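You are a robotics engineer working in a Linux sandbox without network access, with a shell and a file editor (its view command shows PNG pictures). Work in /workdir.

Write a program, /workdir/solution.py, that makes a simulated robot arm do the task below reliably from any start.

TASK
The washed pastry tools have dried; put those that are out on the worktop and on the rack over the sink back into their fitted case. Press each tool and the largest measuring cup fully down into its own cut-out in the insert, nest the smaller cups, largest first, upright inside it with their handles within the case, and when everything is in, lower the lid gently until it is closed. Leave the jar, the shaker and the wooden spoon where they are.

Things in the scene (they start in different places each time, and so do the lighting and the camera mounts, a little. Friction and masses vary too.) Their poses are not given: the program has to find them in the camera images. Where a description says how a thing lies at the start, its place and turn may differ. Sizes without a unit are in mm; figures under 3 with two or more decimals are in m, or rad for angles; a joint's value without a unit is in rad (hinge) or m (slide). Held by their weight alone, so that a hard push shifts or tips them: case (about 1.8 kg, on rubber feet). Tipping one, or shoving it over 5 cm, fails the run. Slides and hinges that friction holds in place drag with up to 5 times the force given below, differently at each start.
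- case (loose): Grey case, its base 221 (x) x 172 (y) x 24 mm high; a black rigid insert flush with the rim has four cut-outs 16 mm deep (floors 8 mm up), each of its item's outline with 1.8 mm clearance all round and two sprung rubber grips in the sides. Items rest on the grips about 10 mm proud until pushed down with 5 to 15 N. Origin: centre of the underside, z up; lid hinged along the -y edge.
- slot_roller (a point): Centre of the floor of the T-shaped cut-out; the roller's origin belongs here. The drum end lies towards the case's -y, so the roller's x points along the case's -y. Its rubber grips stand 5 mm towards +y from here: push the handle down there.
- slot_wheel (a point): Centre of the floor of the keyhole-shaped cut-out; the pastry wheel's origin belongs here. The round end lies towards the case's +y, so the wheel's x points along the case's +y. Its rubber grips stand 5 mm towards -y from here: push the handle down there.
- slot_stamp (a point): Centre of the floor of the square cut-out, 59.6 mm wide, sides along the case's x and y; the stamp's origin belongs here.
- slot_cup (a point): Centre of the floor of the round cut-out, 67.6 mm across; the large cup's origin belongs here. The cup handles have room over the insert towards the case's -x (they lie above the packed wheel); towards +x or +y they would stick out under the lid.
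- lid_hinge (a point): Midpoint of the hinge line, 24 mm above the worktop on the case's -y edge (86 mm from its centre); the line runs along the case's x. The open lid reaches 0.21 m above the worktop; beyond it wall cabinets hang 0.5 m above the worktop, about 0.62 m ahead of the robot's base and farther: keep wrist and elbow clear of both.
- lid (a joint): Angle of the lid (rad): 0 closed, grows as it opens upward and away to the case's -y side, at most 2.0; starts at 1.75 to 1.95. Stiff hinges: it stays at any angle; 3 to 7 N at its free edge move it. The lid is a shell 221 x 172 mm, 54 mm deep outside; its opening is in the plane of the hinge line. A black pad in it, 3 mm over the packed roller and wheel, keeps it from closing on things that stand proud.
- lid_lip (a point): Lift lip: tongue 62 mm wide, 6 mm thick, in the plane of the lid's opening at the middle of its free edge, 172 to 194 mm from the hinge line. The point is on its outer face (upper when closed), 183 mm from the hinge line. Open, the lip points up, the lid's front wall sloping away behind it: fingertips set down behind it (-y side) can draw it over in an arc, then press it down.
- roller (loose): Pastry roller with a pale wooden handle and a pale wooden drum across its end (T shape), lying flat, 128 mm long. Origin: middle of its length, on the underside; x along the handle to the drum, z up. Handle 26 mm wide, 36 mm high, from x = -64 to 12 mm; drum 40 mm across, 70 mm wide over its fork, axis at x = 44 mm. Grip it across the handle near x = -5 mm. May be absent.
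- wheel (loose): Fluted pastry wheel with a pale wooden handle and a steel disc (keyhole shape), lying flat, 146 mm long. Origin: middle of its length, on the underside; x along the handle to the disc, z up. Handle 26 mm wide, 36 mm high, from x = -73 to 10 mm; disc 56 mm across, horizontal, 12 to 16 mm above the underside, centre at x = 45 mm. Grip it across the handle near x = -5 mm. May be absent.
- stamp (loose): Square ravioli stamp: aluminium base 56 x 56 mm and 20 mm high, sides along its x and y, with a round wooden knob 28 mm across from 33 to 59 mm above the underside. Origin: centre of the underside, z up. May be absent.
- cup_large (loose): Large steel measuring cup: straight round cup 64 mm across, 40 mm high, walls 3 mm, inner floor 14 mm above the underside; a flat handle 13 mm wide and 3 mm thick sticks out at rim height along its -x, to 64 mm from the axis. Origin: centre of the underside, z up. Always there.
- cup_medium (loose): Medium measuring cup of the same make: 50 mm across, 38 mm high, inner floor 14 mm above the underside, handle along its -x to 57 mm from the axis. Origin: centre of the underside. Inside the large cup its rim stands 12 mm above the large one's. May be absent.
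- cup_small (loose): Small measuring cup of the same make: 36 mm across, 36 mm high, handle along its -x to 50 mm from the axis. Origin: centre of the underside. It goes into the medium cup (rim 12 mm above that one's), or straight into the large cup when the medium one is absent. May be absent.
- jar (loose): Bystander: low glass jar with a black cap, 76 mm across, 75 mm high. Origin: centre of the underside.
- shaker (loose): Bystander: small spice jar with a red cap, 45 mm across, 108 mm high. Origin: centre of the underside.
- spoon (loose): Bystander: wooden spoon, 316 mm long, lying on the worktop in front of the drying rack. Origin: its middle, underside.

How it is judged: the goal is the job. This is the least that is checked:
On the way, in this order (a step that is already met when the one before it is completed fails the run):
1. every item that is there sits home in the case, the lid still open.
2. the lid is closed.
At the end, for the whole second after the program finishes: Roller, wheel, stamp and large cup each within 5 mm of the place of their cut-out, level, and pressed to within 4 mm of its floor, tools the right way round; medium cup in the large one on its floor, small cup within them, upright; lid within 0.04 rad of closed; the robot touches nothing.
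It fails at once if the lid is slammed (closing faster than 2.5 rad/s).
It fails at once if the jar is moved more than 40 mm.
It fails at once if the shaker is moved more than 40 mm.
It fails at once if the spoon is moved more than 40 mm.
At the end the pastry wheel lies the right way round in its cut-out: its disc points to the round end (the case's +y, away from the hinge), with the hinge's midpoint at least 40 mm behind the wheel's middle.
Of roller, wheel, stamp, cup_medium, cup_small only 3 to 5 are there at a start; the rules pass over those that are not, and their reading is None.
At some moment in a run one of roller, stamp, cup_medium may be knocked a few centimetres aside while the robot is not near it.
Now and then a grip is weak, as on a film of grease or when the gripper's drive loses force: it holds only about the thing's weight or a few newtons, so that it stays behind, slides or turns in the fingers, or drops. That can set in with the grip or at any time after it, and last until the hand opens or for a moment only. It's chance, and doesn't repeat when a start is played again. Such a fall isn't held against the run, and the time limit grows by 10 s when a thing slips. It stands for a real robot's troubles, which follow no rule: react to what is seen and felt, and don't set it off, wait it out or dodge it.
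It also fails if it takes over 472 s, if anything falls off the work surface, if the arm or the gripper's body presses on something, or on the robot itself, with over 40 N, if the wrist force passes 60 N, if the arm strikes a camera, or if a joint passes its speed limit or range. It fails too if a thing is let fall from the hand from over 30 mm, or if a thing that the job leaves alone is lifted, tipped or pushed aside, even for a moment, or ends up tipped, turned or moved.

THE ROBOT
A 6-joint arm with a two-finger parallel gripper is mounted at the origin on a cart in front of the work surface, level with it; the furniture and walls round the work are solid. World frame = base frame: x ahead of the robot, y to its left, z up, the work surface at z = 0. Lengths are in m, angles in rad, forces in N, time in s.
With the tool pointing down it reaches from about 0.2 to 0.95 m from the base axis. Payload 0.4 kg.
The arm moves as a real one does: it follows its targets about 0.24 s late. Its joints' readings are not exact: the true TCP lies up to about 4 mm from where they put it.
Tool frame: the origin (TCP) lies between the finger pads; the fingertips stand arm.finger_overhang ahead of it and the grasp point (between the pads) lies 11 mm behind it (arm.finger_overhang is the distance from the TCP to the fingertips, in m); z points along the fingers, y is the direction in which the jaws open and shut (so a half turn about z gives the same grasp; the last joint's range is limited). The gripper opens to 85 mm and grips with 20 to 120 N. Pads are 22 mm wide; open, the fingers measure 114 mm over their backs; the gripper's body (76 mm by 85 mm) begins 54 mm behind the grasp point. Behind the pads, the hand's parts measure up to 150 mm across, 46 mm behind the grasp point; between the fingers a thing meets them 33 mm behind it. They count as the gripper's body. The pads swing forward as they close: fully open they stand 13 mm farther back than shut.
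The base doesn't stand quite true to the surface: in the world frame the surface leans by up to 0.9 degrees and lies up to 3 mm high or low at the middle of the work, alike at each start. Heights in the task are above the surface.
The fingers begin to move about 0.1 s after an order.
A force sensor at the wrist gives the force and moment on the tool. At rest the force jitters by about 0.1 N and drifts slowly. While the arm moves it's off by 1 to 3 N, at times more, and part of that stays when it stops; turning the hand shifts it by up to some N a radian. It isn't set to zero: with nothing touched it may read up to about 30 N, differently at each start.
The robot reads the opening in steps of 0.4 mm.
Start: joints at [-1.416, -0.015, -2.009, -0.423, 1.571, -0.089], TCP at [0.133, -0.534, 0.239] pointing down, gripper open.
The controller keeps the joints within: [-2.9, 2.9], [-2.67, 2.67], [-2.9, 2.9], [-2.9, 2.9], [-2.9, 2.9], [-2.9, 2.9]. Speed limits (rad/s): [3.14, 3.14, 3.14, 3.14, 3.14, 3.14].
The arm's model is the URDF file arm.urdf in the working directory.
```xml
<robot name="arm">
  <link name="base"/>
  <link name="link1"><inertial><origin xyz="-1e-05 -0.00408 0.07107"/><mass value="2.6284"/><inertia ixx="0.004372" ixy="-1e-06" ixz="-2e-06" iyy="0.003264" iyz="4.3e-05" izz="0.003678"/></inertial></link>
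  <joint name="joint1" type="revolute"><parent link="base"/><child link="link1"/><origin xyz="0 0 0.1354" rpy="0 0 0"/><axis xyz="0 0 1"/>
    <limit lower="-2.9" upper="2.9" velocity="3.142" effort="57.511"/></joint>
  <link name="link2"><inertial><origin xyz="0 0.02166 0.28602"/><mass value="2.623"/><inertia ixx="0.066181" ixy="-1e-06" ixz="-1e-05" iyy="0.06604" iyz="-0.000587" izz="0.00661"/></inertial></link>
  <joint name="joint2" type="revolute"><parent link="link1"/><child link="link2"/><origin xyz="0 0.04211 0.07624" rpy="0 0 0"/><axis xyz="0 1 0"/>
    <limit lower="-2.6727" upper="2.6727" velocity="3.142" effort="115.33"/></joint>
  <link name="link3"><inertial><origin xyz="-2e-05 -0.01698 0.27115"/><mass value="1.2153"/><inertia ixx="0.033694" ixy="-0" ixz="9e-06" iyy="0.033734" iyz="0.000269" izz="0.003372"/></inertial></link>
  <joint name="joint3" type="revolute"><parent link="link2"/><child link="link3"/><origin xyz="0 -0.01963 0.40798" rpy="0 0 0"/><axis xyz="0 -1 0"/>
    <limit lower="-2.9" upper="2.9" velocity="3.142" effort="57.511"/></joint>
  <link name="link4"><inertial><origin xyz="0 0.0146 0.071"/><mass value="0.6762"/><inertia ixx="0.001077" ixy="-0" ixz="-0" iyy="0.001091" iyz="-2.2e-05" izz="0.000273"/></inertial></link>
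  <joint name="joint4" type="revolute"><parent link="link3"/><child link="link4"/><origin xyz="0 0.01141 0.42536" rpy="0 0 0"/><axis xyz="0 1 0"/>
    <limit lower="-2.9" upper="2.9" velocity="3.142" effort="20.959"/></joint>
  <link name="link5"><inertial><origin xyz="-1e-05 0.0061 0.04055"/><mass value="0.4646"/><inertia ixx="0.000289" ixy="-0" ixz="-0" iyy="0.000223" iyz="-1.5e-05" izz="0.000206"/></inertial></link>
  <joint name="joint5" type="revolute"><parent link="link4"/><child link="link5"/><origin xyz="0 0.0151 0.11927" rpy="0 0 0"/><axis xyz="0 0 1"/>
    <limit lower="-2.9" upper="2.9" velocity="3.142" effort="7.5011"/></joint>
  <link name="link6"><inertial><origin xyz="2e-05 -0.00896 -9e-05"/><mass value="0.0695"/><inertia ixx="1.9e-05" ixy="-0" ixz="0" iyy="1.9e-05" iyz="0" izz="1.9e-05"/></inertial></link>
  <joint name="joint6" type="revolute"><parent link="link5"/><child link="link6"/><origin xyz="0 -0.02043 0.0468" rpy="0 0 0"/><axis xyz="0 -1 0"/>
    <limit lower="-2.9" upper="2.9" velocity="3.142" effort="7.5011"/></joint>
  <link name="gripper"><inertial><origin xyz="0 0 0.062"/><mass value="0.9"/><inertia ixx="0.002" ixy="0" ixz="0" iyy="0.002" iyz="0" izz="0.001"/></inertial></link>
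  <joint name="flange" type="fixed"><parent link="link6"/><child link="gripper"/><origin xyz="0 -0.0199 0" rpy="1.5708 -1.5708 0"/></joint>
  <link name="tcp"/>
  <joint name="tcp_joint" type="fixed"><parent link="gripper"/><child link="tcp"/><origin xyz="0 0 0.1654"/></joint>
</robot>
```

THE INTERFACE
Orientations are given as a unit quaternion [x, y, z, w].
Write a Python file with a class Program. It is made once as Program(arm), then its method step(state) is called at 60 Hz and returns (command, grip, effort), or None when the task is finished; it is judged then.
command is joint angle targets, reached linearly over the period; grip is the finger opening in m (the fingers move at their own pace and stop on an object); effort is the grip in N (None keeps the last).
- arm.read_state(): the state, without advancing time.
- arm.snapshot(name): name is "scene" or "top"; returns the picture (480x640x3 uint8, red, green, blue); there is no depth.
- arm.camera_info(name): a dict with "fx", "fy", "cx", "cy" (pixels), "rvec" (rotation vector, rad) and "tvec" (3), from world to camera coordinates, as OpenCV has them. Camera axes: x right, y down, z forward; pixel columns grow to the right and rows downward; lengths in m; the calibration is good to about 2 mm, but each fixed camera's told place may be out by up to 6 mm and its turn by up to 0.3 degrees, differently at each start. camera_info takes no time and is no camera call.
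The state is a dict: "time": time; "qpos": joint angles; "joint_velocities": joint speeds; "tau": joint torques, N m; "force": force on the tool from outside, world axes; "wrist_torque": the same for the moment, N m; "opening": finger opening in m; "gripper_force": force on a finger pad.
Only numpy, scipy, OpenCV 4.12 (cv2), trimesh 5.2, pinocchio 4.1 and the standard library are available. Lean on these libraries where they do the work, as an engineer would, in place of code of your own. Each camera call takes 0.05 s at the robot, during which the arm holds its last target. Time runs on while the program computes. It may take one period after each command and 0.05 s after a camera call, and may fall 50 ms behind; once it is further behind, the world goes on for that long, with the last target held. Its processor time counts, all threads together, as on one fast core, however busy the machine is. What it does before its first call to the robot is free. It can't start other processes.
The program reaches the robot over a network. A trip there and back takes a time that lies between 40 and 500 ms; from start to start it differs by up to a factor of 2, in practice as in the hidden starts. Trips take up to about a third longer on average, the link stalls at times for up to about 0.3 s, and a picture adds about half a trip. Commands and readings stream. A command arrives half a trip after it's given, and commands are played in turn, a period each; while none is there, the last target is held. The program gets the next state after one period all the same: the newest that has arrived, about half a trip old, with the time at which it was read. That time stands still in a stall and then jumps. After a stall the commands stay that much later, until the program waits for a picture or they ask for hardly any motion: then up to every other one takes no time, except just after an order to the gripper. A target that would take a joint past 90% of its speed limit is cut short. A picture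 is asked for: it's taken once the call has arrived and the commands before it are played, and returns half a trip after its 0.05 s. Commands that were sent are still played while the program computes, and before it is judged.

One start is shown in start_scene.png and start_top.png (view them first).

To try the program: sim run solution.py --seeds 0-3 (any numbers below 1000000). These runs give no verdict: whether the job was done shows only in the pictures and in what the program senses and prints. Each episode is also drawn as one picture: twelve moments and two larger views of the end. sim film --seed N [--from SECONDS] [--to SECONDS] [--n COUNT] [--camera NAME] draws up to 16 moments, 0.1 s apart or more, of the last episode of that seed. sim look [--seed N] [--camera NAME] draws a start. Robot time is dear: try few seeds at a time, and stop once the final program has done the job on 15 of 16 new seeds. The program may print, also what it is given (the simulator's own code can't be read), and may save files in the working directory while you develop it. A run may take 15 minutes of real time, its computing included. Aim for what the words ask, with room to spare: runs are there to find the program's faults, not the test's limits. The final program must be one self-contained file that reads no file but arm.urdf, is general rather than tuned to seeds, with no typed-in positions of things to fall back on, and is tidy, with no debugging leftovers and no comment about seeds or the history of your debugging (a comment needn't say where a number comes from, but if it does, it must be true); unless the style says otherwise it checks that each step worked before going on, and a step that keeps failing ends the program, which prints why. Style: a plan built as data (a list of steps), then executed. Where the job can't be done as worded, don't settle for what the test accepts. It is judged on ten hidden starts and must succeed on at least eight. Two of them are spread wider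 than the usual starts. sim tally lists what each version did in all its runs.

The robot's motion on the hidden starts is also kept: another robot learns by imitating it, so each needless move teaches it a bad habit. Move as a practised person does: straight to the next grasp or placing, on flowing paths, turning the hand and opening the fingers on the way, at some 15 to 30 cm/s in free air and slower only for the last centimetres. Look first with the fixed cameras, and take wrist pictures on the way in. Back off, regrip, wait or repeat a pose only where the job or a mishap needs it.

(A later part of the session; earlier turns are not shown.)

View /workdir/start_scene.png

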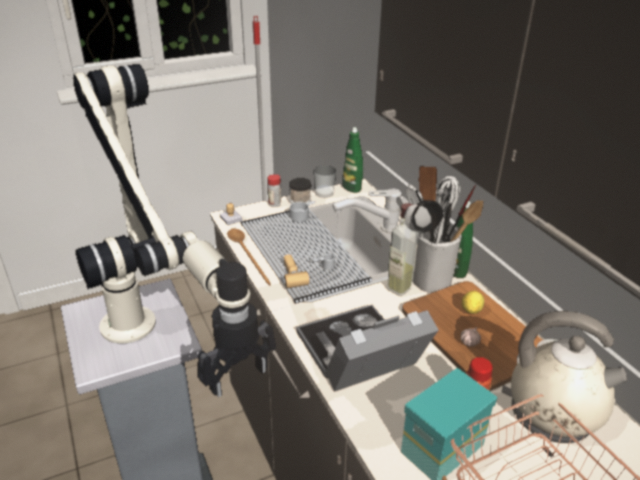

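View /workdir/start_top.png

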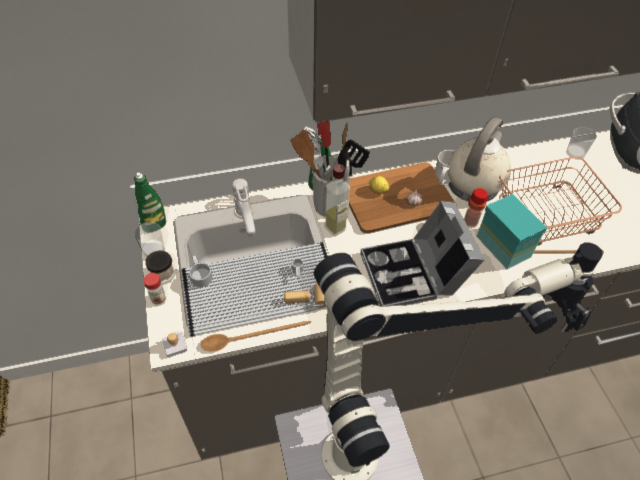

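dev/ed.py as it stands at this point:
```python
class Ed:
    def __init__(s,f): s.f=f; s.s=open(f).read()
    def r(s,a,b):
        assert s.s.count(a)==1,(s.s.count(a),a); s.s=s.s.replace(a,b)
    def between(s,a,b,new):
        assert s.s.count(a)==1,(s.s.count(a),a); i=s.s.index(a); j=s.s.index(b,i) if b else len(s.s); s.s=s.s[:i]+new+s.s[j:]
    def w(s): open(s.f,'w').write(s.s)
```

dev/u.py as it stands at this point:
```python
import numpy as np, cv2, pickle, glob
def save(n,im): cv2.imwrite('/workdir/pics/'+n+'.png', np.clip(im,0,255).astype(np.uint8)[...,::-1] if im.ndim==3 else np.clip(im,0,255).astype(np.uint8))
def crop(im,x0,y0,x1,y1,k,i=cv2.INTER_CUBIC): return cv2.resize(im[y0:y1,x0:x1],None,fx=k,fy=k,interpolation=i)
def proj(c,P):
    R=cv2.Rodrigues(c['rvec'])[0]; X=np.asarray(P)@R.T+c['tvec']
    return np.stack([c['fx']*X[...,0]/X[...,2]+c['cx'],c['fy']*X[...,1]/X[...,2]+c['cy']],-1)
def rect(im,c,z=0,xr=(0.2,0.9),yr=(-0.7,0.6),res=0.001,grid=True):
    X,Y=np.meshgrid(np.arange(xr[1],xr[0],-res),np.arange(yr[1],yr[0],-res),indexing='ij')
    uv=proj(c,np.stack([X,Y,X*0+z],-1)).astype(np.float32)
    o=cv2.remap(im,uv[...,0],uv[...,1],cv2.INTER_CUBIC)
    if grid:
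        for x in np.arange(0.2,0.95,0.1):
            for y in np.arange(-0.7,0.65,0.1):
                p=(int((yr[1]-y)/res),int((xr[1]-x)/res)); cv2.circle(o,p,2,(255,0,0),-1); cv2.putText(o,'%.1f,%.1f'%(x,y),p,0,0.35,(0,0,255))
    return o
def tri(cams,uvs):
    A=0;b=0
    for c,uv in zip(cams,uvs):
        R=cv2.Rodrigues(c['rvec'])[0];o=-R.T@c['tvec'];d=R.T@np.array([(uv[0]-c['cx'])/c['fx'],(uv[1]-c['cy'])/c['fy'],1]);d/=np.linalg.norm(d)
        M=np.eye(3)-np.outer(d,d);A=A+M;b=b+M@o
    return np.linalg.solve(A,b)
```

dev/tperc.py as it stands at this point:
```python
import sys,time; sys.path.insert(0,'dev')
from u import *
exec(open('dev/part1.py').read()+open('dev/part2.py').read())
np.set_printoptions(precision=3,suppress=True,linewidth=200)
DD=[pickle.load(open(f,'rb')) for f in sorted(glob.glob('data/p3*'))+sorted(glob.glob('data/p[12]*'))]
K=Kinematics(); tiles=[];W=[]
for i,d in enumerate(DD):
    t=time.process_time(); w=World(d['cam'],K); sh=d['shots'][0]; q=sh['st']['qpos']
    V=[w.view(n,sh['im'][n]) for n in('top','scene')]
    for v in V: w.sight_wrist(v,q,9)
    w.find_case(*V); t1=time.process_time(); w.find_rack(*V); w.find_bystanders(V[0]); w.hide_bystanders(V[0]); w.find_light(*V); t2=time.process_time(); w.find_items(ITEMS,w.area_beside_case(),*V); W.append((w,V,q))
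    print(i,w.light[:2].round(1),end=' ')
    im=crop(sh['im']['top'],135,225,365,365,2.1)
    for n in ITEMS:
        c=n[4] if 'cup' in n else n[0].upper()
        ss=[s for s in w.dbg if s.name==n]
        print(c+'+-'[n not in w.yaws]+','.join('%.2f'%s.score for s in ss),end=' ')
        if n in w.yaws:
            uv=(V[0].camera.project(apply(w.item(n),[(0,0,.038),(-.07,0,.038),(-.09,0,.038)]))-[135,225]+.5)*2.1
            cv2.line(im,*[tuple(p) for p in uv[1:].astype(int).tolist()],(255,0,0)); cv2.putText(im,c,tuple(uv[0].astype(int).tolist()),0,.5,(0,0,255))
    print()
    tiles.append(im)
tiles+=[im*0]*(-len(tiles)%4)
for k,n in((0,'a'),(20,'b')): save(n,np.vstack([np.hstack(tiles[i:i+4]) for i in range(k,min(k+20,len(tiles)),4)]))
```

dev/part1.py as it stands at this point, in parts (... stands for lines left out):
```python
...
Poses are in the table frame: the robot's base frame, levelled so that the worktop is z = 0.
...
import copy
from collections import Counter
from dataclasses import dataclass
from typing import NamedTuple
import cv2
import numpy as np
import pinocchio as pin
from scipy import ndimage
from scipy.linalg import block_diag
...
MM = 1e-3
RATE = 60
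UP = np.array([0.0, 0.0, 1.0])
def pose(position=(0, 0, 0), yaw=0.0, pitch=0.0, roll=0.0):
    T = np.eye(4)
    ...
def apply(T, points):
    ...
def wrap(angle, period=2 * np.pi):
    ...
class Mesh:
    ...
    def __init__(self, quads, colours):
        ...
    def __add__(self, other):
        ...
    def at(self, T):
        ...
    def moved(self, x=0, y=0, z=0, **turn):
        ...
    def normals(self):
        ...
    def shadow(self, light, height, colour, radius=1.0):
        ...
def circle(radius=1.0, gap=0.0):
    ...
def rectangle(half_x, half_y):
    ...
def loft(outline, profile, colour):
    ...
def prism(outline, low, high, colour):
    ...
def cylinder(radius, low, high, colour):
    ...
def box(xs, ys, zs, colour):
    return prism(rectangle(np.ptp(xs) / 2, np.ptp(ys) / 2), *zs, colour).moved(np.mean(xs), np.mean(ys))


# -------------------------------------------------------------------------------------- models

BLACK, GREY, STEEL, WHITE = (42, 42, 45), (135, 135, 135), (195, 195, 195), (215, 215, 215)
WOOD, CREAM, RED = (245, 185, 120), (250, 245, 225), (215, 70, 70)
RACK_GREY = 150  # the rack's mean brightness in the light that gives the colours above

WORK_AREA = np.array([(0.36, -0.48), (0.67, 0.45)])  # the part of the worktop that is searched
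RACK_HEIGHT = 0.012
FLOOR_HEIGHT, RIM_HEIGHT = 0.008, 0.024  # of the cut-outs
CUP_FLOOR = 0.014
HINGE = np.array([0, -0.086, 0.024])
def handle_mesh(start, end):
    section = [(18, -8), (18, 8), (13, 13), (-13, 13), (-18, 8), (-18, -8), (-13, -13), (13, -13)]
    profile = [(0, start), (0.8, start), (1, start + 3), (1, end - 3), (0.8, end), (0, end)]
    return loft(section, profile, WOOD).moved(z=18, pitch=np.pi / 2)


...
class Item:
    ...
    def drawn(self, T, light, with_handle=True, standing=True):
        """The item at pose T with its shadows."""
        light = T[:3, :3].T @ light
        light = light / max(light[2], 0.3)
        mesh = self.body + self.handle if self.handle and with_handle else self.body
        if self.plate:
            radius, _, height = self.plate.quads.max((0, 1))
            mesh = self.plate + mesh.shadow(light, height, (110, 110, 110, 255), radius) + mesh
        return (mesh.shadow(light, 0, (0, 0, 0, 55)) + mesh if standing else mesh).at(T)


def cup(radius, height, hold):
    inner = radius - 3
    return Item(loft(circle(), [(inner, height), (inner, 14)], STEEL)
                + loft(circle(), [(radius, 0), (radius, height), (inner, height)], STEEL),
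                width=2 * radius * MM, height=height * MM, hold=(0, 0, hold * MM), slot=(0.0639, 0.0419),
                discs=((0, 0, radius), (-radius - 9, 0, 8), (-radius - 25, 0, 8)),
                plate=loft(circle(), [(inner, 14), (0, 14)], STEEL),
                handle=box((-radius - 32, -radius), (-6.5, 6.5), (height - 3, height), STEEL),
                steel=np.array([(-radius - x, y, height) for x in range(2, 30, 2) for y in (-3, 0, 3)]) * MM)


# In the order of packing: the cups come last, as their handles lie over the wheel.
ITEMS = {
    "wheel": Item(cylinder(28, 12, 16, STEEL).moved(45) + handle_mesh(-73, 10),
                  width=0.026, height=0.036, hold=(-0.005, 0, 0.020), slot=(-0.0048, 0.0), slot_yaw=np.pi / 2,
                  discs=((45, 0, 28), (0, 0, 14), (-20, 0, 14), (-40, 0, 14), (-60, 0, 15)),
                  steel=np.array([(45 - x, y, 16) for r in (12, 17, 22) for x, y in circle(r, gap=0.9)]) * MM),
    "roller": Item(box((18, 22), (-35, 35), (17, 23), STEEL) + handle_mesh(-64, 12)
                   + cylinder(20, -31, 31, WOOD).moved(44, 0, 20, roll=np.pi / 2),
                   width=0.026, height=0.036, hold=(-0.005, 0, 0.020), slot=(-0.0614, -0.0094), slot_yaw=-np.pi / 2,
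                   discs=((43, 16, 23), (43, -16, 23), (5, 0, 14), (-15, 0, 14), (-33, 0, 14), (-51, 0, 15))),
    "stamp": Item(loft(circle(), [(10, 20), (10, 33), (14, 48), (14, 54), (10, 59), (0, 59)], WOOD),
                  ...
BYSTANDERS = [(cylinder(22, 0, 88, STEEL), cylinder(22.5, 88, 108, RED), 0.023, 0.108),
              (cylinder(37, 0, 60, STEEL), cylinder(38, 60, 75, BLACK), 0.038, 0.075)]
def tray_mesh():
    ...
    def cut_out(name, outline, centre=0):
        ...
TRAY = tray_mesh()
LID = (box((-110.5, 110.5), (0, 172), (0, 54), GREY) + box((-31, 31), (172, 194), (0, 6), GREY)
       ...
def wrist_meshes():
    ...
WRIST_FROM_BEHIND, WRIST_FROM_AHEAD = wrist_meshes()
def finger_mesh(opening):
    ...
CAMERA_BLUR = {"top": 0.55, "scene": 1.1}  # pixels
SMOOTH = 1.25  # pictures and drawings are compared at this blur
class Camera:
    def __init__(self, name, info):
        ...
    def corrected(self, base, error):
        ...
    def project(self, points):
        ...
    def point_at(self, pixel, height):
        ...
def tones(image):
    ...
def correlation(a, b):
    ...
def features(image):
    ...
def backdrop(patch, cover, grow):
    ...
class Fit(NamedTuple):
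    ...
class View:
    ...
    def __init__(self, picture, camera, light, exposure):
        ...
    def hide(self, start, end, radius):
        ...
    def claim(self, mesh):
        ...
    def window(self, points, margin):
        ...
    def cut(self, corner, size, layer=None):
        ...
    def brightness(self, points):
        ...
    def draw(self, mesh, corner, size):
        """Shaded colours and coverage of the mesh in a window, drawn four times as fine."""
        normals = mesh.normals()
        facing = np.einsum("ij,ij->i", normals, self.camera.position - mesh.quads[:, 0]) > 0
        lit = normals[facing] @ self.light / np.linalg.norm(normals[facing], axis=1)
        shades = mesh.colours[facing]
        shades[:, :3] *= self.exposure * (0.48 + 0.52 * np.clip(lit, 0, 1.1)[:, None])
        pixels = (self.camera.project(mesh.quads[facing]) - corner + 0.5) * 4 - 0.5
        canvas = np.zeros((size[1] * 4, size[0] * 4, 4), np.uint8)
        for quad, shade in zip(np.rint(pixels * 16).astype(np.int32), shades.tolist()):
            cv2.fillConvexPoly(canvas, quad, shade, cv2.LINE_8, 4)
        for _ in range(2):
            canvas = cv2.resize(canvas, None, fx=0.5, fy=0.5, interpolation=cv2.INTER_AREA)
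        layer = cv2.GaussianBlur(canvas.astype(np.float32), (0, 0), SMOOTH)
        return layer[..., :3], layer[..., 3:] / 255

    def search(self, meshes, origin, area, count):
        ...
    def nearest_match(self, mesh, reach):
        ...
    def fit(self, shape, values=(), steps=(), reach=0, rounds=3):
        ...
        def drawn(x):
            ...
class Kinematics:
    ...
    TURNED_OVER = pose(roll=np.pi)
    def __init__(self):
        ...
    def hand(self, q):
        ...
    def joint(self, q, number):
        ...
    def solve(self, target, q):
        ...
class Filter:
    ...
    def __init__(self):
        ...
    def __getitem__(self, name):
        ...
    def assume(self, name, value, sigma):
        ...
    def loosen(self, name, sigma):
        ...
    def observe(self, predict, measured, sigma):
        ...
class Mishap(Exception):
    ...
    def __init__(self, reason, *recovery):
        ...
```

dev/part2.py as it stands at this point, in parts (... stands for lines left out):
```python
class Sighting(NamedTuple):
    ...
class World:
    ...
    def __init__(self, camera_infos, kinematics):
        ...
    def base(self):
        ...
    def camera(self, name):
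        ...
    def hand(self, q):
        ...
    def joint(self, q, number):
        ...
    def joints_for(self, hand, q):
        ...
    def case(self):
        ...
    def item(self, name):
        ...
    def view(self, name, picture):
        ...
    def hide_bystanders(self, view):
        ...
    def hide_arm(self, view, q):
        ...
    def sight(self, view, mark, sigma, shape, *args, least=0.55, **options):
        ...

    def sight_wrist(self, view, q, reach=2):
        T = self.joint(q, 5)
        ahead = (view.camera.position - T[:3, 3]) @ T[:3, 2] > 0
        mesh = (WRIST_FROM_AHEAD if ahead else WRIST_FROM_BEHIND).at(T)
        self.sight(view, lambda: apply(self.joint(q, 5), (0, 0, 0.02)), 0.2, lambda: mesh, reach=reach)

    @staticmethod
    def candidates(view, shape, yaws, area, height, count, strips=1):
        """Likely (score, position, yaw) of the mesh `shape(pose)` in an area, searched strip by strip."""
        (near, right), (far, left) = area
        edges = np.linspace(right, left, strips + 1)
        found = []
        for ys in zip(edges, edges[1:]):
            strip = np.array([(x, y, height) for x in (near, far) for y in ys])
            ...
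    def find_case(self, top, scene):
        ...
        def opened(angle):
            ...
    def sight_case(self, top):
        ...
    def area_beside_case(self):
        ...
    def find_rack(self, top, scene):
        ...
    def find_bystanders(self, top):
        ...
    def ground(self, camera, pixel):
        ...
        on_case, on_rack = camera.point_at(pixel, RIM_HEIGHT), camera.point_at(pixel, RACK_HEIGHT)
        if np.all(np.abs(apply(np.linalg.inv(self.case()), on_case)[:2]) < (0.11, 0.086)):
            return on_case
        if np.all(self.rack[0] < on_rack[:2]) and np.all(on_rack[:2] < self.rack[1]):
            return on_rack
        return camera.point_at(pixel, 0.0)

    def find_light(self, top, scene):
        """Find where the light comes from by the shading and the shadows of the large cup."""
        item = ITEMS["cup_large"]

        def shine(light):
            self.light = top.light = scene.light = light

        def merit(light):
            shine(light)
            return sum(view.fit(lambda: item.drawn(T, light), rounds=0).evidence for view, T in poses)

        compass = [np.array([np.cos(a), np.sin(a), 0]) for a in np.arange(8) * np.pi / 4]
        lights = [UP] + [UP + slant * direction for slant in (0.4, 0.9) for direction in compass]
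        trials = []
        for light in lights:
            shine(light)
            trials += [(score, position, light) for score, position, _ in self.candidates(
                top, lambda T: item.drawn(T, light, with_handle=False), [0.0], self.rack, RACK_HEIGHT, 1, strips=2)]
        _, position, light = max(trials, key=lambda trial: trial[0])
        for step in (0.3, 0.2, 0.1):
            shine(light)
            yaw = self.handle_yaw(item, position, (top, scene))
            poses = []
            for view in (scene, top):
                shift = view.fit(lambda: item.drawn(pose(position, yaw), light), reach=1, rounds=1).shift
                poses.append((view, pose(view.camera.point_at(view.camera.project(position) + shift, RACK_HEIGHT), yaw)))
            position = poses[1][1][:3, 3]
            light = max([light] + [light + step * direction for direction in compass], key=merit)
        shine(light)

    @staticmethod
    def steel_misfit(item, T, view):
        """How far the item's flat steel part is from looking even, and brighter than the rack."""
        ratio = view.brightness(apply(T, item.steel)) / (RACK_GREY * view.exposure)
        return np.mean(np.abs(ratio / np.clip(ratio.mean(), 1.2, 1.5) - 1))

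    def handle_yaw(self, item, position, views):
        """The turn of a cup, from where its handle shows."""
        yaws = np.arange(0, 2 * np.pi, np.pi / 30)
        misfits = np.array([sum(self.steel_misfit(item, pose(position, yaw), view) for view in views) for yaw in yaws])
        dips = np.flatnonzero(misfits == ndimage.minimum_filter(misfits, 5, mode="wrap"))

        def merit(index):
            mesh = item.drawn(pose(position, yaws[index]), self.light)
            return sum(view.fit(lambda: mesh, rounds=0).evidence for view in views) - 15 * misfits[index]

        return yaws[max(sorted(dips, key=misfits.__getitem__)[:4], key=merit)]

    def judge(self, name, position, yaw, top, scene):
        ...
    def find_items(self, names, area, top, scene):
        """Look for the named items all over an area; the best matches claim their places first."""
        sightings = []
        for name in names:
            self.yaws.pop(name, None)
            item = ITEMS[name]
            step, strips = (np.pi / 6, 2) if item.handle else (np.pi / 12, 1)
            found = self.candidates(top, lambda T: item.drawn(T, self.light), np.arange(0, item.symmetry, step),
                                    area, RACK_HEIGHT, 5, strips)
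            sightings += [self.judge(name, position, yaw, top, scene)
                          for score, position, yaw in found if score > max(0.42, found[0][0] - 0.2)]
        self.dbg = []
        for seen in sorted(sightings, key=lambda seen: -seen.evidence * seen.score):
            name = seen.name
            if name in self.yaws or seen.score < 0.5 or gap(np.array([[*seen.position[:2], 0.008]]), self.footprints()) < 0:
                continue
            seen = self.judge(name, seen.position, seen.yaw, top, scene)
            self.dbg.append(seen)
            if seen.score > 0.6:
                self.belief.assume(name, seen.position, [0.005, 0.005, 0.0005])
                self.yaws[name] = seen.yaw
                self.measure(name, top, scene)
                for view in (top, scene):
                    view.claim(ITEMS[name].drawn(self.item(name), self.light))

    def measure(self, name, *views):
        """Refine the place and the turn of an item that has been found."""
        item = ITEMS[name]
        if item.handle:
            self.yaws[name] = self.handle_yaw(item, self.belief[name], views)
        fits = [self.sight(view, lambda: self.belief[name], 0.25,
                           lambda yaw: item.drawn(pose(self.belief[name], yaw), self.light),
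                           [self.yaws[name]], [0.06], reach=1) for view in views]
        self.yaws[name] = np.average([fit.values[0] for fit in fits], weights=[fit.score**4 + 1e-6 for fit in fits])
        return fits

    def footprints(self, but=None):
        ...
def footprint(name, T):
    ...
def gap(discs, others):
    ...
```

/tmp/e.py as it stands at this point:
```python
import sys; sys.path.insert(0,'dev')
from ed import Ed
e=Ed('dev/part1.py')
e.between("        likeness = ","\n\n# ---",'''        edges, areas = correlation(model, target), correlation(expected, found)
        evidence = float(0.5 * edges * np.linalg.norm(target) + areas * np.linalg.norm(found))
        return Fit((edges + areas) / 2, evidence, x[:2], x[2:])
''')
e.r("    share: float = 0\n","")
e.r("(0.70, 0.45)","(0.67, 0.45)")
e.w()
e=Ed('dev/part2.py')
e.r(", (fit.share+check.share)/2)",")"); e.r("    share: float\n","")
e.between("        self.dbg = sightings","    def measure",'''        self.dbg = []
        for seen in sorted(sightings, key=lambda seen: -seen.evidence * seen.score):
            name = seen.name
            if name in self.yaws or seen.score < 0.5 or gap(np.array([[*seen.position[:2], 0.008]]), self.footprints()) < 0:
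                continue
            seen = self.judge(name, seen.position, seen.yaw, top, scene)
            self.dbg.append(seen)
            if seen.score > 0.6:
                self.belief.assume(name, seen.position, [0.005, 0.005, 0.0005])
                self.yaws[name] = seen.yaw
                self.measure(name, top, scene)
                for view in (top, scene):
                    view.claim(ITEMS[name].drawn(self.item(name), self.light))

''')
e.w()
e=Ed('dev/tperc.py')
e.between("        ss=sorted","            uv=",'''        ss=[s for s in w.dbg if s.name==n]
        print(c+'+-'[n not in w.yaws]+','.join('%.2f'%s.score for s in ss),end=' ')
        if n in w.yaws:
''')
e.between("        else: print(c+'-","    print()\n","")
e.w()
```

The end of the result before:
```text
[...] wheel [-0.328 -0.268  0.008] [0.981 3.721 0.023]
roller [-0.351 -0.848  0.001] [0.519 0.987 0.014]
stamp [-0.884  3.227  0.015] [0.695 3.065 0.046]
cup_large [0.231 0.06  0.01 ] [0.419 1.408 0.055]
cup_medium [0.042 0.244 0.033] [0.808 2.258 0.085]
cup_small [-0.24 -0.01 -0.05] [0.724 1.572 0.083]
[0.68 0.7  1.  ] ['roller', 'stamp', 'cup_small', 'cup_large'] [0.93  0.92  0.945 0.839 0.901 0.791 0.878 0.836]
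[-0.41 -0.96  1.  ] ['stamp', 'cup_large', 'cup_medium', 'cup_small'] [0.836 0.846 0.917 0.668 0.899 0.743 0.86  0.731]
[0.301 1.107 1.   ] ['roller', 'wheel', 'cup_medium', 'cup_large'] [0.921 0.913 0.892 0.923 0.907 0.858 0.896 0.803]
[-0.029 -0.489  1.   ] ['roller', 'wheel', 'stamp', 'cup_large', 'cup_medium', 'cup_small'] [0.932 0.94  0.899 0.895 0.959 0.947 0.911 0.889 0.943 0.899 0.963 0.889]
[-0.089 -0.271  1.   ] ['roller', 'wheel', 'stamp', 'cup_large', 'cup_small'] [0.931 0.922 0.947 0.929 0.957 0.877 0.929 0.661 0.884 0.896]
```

```bash
cd /workdir; cat > /tmp/e.py <<'E'
import sys; sys.path.insert(0,'dev')
from ed import Ed
e=Ed('dev/part1.py')
e.between("        lit = normals[facing]","        pixels = (self.camera",'''        normals = normals[facing] / np.linalg.norm(normals[facing], axis=1, keepdims=True)
        lamp = self.light / np.linalg.norm(self.light)
        lit = 0.67 + 0.27 * np.maximum(normals[:, 2:], 0) + np.maximum(normals @ lamp, 0)[:, None]
        shades = mesh.colours[facing]
        shades[:, :3] *= self.exposure * lit / (0.94 + lamp[2])
''')
e.r("RACK_GREY = 150","RACK_GREY = 155")
e.r("(0, 0, 0, 55)","(0, 0, 0, 30)"); e.r("(110, 110, 110, 255)","(100, 100, 100, 255)"); e.r("(245, 185, 120)","(232, 177, 119)")
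e.r("[(18, -8), (18, 8), (13, 13), (-13, 13), (-18, 8), (-18, -8), (-13, -13), (13, -13)]","[(18, -7), (18, 7), (11, 13), (-11, 13), (-18, 7), (-18, -7), (-11, -13), (11, -13)]")
e.r("cylinder(28, 12, 16, STEEL).moved(45) +","cylinder(27, 12, 16, STEEL).moved(45) + box((10, 50), (-6, 6), (16, 20), STEEL)\n                  +")
e.r("box((18, 22), (-35, 35), (17, 23), STEEL) + handle_mesh(-64, 12)\n                   +","box((18, 21), (-35, 35), (19, 21), STEEL) + box((12, 18), (-6, 6), (19, 21), STEEL)\n                   + handle_mesh(-64, 12) +")
e.r("[(10, 20), (10, 33), (14, 48), (14, 54), (10, 59), (0, 59)]","[(9, 20), (10, 31), (13.4, 41), (13, 53.5), (10, 59), (0, 59)]")
e.r("inner = radius - 3","inner = radius - 2.5"); e.r("(-radius - 32, -radius), (-6.5, 6.5)","(-radius - 30, -radius), (-6, 6)"); e.r("range(2, 30, 2)","range(2, 28, 2)")
e.w()
e=Ed('dev/part2.py')
e.between("    def find_light","    @staticmethod\n    def steel",'''    def find_light(self, top, scene):
        """Find where the light comes from by the shading and the shadows of the large cup."""
        item = ITEMS["cup_large"]

        def shine(light):
            self.light = top.light = scene.light = light

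        def trial(position, light):
            shine(light)
            return self.judge("cup_large", position, self.handle_yaw(item, position, (top, scene)), top, scene), light

        def merit(light):
            shine(light)
            return top.fit(lambda: item.drawn(pose(best.position, best.yaw), light), rounds=0).score

        compass = [np.array([np.cos(a), np.sin(a), 0]) for a in np.arange(8) * np.pi / 4]
        guesses = []
        for light in [UP] + [UP + slant * direction for slant in (0.45, 1.0) for direction in compass]:
            shine(light)
            guesses += [(score, position, light) for score, position, _ in self.candidates(
                top, lambda T: item.drawn(T, light, with_handle=False), [0.0], self.rack, RACK_HEIGHT, 1, strips=2)]
        guesses = sorted(guesses, key=lambda guess: -guess[0])[:5]
        best, light = max((trial(*guess[1:]) for guess in guesses), key=lambda result: result[0].score)
        for step in (0.25, 0.15, 0.08):
            best, light = trial(best.position, max([light] + [light + step * way for way in compass], key=merit))

''')
e.r("area, RACK_HEIGHT, 5, strips)","area, RACK_HEIGHT, 5, strips); self.fd=getattr(self,'fd',{}); self.fd[name]=found")
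e.r("seen.score > 0.6:","seen.score > (0.63 if ITEMS[name].handle else 0.7):")
e.w()
e=Ed('dev/tperc.py')
e.r("w.find_items(ITEMS,w.area_beside_case()","w.find_items(ITEMS,((WORK_AREA[0,0],w.rack[0][1]-.06),WORK_AREA[1])")
e.r("for s in ss),end=' ')","for s in ss)+('[%.2f]'%max([0]+[f[0] for f in w.fd[n] if np.linalg.norm(f[1]-w.belief[n])<.025]) if n in w.yaws else ''),end=' ')")
e.r("print(i,","print(i,'%.1f'%(time.process_time()-t),")
e.w()
E
python3 /tmp/e.py;OMP_NUM_THREADS=1 python3 dev/tperc.py
```

View /workdir/pics/a.png

```text
0 2.6 [0.6 0.7] W- R+0.93[0.80] S+0.88[0.78] l+0.86[0.62] m- s+0.86[0.67] 
1 2.8 [-0.  -0.1] W+0.84[0.72] R+0.91[0.76] S+0.93[0.83] l+0.86[0.82] m+0.92[0.77] s+0.92[0.72] 
2 2.8 [-0. -0.] W+0.94[0.74] R+0.90[0.85] S+0.95[0.80] l+0.92[0.77] m+0.92[0.62] s+0.94[0.83] 
3 2.6 [ 0.1 -0.1] W- R+0.91[0.83] S+0.89[0.73] l+0.80[0.67] m- s+0.83[0.65] 
4 2.5 [-0.  -0.2] W+0.89[0.76] R- S- l+0.96[0.85] m+0.94[0.84] s+0.93[0.82] 
5 2.7 [0.2 0. ] W+0.82[0.79] R- S+0.90[0.79] l+0.87[0.70] m+0.85[0.81] s- 
6 2.5 [0. 0.] W- R+0.93[0.80] S+0.93[0.75] l+0.95[0.86] m+0.90[0.78] s+0.90[0.75] 
7 2.8 [ 0.1 -0.1] W+0.94[0.74] R+0.93[0.78] S+0.95[0.85] l+0.95[0.68] m+0.94[0.84] s+0.92[0.72] 
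8 2.8 [0.2 0. ] W+0.92[0.69] R+0.89[0.84] S+0.91[0.80] l+0.92[0.80] m+0.84[0.66] s+0.86[0.73] 
9 2.8 [-0.3 -1. ] W-0.65,0.59,0.55 R- S+0.85[0.73] l+0.80[0.73] m+0.82[0.74] s+0.79[0.60] 
10 2.5 [-0.   0.1] W+0.90[0.76] R+0.92[0.76] S- l+0.95[0.83] m- s+0.91[0.74] 
11 2.6 [ 0.1 -0.3] W+0.92[0.81] R+0.93[0.75] S+0.93[0.79] l+0.87[0.80] m- s+0.92[0.67] 
12 2.7 [0.4 1.2] W+0.90[0.66] R+0.91[0.66] S- l+0.85[0.59] m+0.89[0.45] s- 
13 2.6 [0.2 0. ] W+0.89[0.62] R- S+0.93[0.79] l+0.96[0.88] m+0.96[0.82] s-0.19 
14 2.6 [0.  0.1] W+0.92[0.70] R+0.91[0.67] S+0.93[0.82] l+0.92[0.80] m- s-0.29 
15 2.6 [1.  0.2] W+0.88[0.74] R- S+0.81[0.67] l+0.90[0.73] m+0.88[0.69] s- 
16 2.7 [ 0.1 -0.2] W- R+0.92[0.73] S+0.94[0.84] l+0.86[0.76] m+0.92[0.78] s-0.36 
17 2.7 [-0.1 -0.1] W+0.88[0.74] R+0.93[0.77] S- l+0.91[0.79] m+0.88[0.79] s+0.92[0.76] 
18 2.8 [ 0.2 -0.1] W+0.91[0.69] R+0.93[0.81] S+0.94[0.82] l+0.94[0.79] m+0.86[0.77] s+0.95[0.78] 
19 2.6 [ 0.1 -0.6] W+0.90[0.80] R- S+0.93[0.75] l+0.88[0.78] m- s+0.83[0.76] 
20 2.2 [-0.  -0.1] W+0.94[0.71] R+0.88[0.79] S+0.95[0.81] l+0.94[0.80] m+0.92[0.73] s+0.94[0.74] 
21 1.9 [ 0.2 -0.1] W- R+0.92[0.79] S- l+0.89[0.73] m+0.79[0.75] s+0.92[0.81] 
22 2.2 [ 0.1 -0.4] W+0.89[0.77] R+0.93[0.71] S+0.93[0.77] l+0.76[0.60] m+0.91[0.78] s+0.92[0.78] 
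23 2.7 [ 0.1 -0.1] W+0.90[0.76] R+0.89[0.62] S+0.88[0.53] l+0.93[0.72] m- s- 
24 3.0 [0.1 0.2] W+0.95[0.78] R+0.92[0.73] S+0.94[0.80] l+0.93[0.81] m+0.92[0.78] s+0.92[0.78] 
25 2.7 [ 0.1 -0.2] W- R+0.91[0.80] S+0.91[0.77] l+0.89[0.76] m- s+0.90[0.75] 
26 2.6 [0. 0.] W- R+0.86[0.73] S+0.96[0.76] l+0.94[0.85] m+0.90[0.80] s- 
27 3.2 [0.1 0.6] W+0.88[0.76] R+0.93[0.80] S+0.94[0.78] l+0.85[0.67] m-0.53 s+0.86[0.63] 
28 3.2 [0.1 0.1] W+0.93[0.81] R- S+0.91[0.80] l+0.94[0.84] m+0.93[0.81] s+0.94[0.79] 
29 3.4 [0.1 0. ] W+0.93[0.84] R+0.90[0.71] S+0.92[0.83] l+0.87[0.75] m+0.91[0.62] s+0.93[0.80] 
30 3.1 [-0.  -0.1] W+0.92[0.82] R+0.92[0.72] S- l+0.94[0.86] m- s+0.91[0.76] 
31 2.1 [-0.  -0.1] W+0.91[0.72] R+0.92[0.84] S+0.94[0.85] l+0.88[0.75] m-0.00,0.53 s+0.92[0.81] 
32 2.1 [0.  0.1] W+0.88[0.78] R+0.92[0.73] S+0.93[0.79] l+0.92[0.84] m- s+0.89[0.75] 
33 2.1 [-0.1 -0.2] W+0.94[0.79] R+0.93[0.84] S+0.93[0.76] l+0.91[0.73] m- s+0.87[0.69] 
34 2.1 [0.2 0. ] W+0.95[0.88] R+0.94[0.81] S+0.94[0.82] l+0.91[0.79] m+0.95[0.78] s+0.76[0.74]
```

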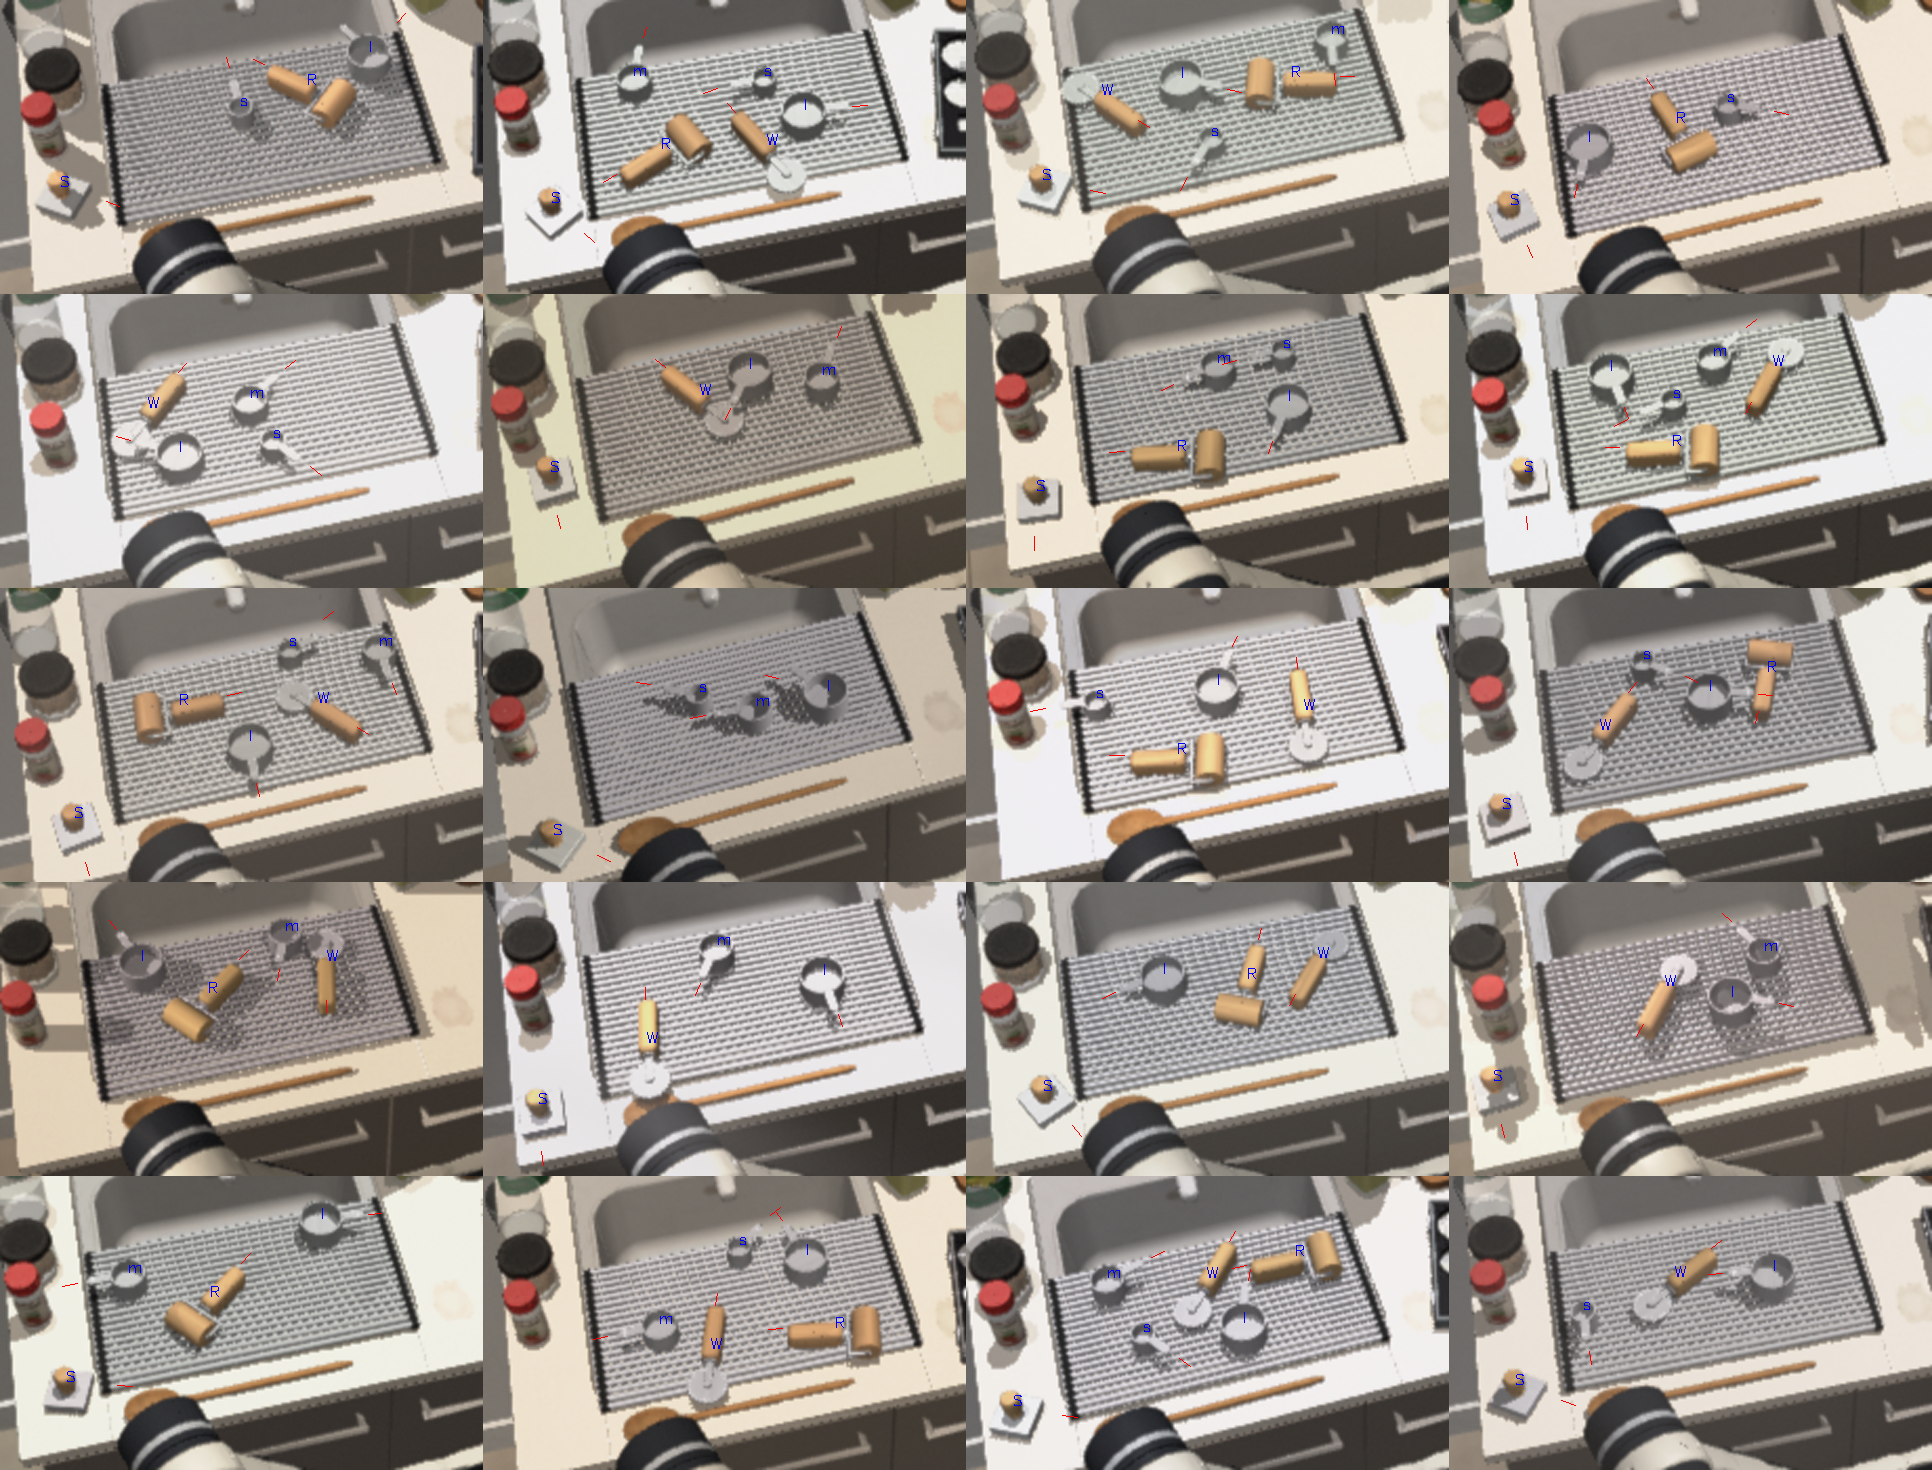

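```bash
cd /workdir; cat > /tmp/e.py <<'E'
import sys; sys.path.insert(0,'dev')
from ed import Ed
e=Ed('dev/part2.py')
e.between("    def handle_yaw","    def judge",'''    def handle_yaw(self, item, position, views, *guesses):
        """The turn of a cup, from where its handle shows."""
        def misfit(yaw):
            return sum(self.steel_misfit(item, pose(position, yaw), view) for view in views)

        def merit(yaw):
            mesh = item.drawn(pose(position, yaw), self.light)
            return sum(view.fit(lambda: mesh, rounds=0).score for view in views) - 0.3 * misfit(yaw)

        yaws = np.arange(0, 2 * np.pi, np.pi / 30)
        misfits = np.array([misfit(yaw) for yaw in yaws])
        dips = yaws[misfits == ndimage.minimum_filter(misfits, 5, mode="wrap")]
        return max([*sorted(dips, key=misfit)[:4], *guesses], key=merit)

''')
e.r("self.belief[name], views)","self.belief[name], views, self.yaws[name])")
e.r("max(0.42, found[0][0] - 0.2)","max(0.36, found[0][0] - 0.25)")
e.r("(0.63 if ITEMS[name].handle else 0.7)","(0.65 if ITEMS[name].handle else 0.72)")
e.w()
E
python3 /tmp/e.py; cat > dev/glob_ba.py <<'E'
import sys,time; sys.path.insert(0,'dev')
from u import *
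exec((open('dev/part1.py').read()+open('dev/part2.py').read()).replace("[0.005, 0.005, 0.0005])","[0.02, 0.02, 0.01]); self.belief.observe(lambda:self.belief[name][2:]-self.belief['rack']*(seen.position[2]>.005),0,.0003)"))
np.set_printoptions(precision=2,suppress=True,linewidth=200)
K=Kinematics(); B=None
for i,f in enumerate(sorted(glob.glob('data/p3*'))):
    d=pickle.load(open(f,'rb')); w=World(d['cam'],K); sh=d['shots'][0]; q=sh['st']['qpos']
    if B is None: B=w.belief; B.assume('rack',[.012],.005)
    w.belief=B
    for n in w.cameras: B.assume(n,np.zeros(6),[.0035]*3+[.003]*3)
    V=[w.view(n,sh['im'][n]) for n in('top','scene')]
    for v in V: w.sight_wrist(v,q,9)
    w.find_case(*V); w.find_rack(*V); w.find_bystanders(V[0]); w.hide_bystanders(V[0]); w.find_light(*V); w.find_items(ITEMS,((.36,-.16),WORK_AREA[1]),*V)
    print(i,B['rack']*1e3,B['base']*1e3,B['joints']*1e3,B['top']*1e3,B['scene']*1e3, w.yaws.get('cup_large') if i==0 else '')
print({k:np.sqrt(np.diag(B.P))[B.blocks[k]]*1e3 for k in('rack','base','joints')})
C=[w.camera(n) for n in('top','scene')]
t=[]
for c,n,(x,y) in zip(C,('top','scene'),((200,155),(315,160))):
    im=crop(sh['im'][n],x,y,x+100,y+90,9)
    for z in(.12,.16,.2):
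        for X in (.64,.68,.72,.76,.8):
            p=((c.project(np.array([X,.12,z]))-[x,y]+.5)*9).astype(int).tolist(); cv2.circle(im,p,2,(255,0,0),-1); cv2.putText(im,'%d,%d'%(X*100,z*100),p,0,.35,(0,0,255))
    t.append(im)
save('a',np.hstack(t))
E
OMP_NUM_THREADS=1 python3 dev/glob_ba.py
```

View /workdir/pics/a.png

```text
0 [13.95] [-0.04 -3.18  1.04] [-1.23  0.44 -1.17  0.27  0.    0.  ] [ 3.08  0.64  1.19 -3.14  1.23  0.26] [ 2.98  0.07  1.29 -1.92 -2.52 -0.09] 2.213836939272986
1 [14.41] [-0.21 -2.27  0.84] [-0.96  0.76 -1.71  0.42  0.    0.  ] [ 1.74 -0.62  0.88  0.21  0.54  3.55] [-2.3  -0.08  1.81 -1.16 -0.52 -1.32] 
2 [14.73] [-0.25 -1.19  0.65] [-0.79  0.55 -1.51  0.34  0.    0.  ] [-0.22  0.63 -0.81  2.21 -0.51  0.38] [ 0.24 -0.6  -0.2   0.29 -0.8   1.26] 
3 [14.85] [-0.3  -0.55  0.38] [-0.77  0.11 -2.02  0.33  0.    0.  ] [-0.48 -2.67  1.91 -0.74 -2.37 -1.16] [ 2.84 -0.97 -0.34  3.28 -1.65  0.64] 
4 [14.88] [-0.19 -0.69 -0.56] [-0.7   0.25 -2.16  0.38  0.    0.  ] [-1.74  0.31  1.79 -1.77 -1.33 -1.51] [0.74 4.12 0.32 2.78 1.05 1.2 ] 
5 [15.1] [-0.16 -0.44 -0.25] [-0.88 -0.05 -2.34  0.34  0.    0.  ] [ 3.92 -0.6   1.26 -1.43  0.56  3.1 ] [-0.83 -2.43 -0.89 -0.01 -1.6  -0.2 ] 
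6 [14.97] [-0.13 -0.45 -0.89] [-0.48  0.1  -2.81  0.44  0.    0.  ] [-0.46 -2.29  3.31 -1.17 -1.69  0.25] [-1.74  2.66  2.27  2.52  1.37  0.58] 
7 [14.95] [-0.3  -0.16 -0.73] [-0.65  0.2  -2.69  0.45  0.    0.  ] [ 2.68  1.55  0.02  0.96  3.09 -1.74] [-1.59 -2.15  0.64  1.51  1.53  1.69] 
8 [14.97] [-0.08 -0.48 -0.68] [-0.7  -0.14 -3.2   0.45  0.    0.  ] [-0.22 -3.24  0.86  0.76 -3.54  0.09] [ 3.25 -1.19  0.68 -1.88 -3.31  1.55] 
9 [15.01] [-0.07 -0.14 -0.3 ] [-1.1   0.18 -2.87  0.47  0.    0.  ] [ 0.15  2.8  -1.75  0.11  2.84 -4.86] [ 1.81 -1.06  0.35  0.18  2.82 -0.16] 
10 [15.03] [-0.02 -0.36 -0.32] [-1.58  0.13 -2.85  0.46  0.    0.  ] [ 3.16  3.06 -1.07  1.13  1.67  0.53] [ 0.71 -0.58 -0.32 -2.51 -2.13  3.63] 
11 [15.1] [-0.26 -0.19 -0.78] [-1.09 -0.37 -2.56  0.31  0.    0.  ] [-3.05  1.88 -1.44  1.41 -2.58  2.41] [-0.59  1.43 -5.05  3.31 -1.85  1.83] 
12 [15.08] [-0.47  0.15 -1.06] [-1.27 -0.35 -2.33  0.28  0.    0.  ] [1.08 3.66 0.18 0.37 2.48 2.44] [-0.31  1.18 -0.6   1.34 -1.89  0.8 ] 
13 [14.99] [-0.21  0.1  -0.99] [-1.43 -0.54 -2.85  0.32  0.    0.  ] [ 2.48 -3.69  1.75 -2.27 -2.41  0.87] [ 1.53 -1.55  1.19 -3.17 -1.38 -0.12] 
14 [14.91] [-0.21  0.18 -1.02] [-1.71 -0.79 -3.2   0.32  0.    0.  ] [ 4.52 -1.57  2.46 -0.93  1.54  2.97] [ 0.26 -3.11  0.97 -0.58 -3.9   0.43] 
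15 [14.86] [ 0.06  0.25 -0.98] [-2.14 -0.56 -3.47  0.41  0.    0.  ] [ 2.11 -0.08  1.63 -2.39  0.3  -4.38] [ 2.5   1.37  2.75 -0.83  1.96  2.08] 
16 [14.86] [ 0.    0.09 -0.88] [-2.04 -0.5  -3.41  0.41  0.    0.  ] [-1.64 -0.48 -0.88  2.15  0.22 -3.02] [ 0.24 -1.28  1.14  0.63  1.41  0.32] 
17 [14.83] [ 0.17  0.   -0.98] [-1.85 -0.27 -3.53  0.48  0.    0.  ] [-1.   -1.2   2.14 -2.95 -1.69 -2.41] [-1.27  3.31  0.62  1.83  3.97  0.54] 
18 [14.83] [ 0.27  0.08 -1.01] [-1.81 -0.67 -3.85  0.44  0.    0.  ] [ 1.61 -2.44  0.52  1.06 -3.69 -1.01] [ 1.07 -2.1  -0.91 -0.28 -0.82  4.5 ] 
19 [14.81] [ 0.35  0.28 -0.82] [-1.92 -0.53 -3.85  0.47  0.    0.  ] [ 3.83  0.19  0.24 -1.66  1.83 -1.26] [-1.94 -2.48  0.11 -0.9   2.94  0.36] 
20 [14.86] [ 0.54  0.06 -0.69] [-1.72 -0.72 -4.05  0.46  0.    0.  ] [-0.13 -2.43 -1.03 -0.13 -3.69  1.93] [ 0.26 -1.42 -1.62 -3.65 -1.14  0.07] 
21 [14.88] [ 0.42 -0.12 -0.89] [-1.58 -0.93 -3.87  0.39  0.    0.  ] [-3.11  2.51 -2.64  1.68 -1.88  2.57] [ 0.51  2.11 -3.8  -0.38 -2.72  1.54] 
22 [14.87] [ 0.45 -0.04 -0.94] [-1.53 -0.77 -3.72  0.4   0.    0.  ] [-0.82  2.49 -1.36 -0.74  0.12 -0.44] [-0.67  2.15 -1.23 -0.51  1.68  0.75] 
23 [14.9] [ 0.38 -0.21 -0.9 ] [-1.81 -0.78 -3.6   0.38  0.    0.  ] [ 2.67  3.5  -0.99  0.97  3.    1.43] [ 0.05 -1.36 -0.73 -1.19 -1.98  1.56] 
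{'rack': array([0.24]), 'base': array([1.1 , 1.68, 0.7 ]), 'joints': array([1.82, 2.2 , 1.52, 2.93, 3.  , 3.  ])}
```

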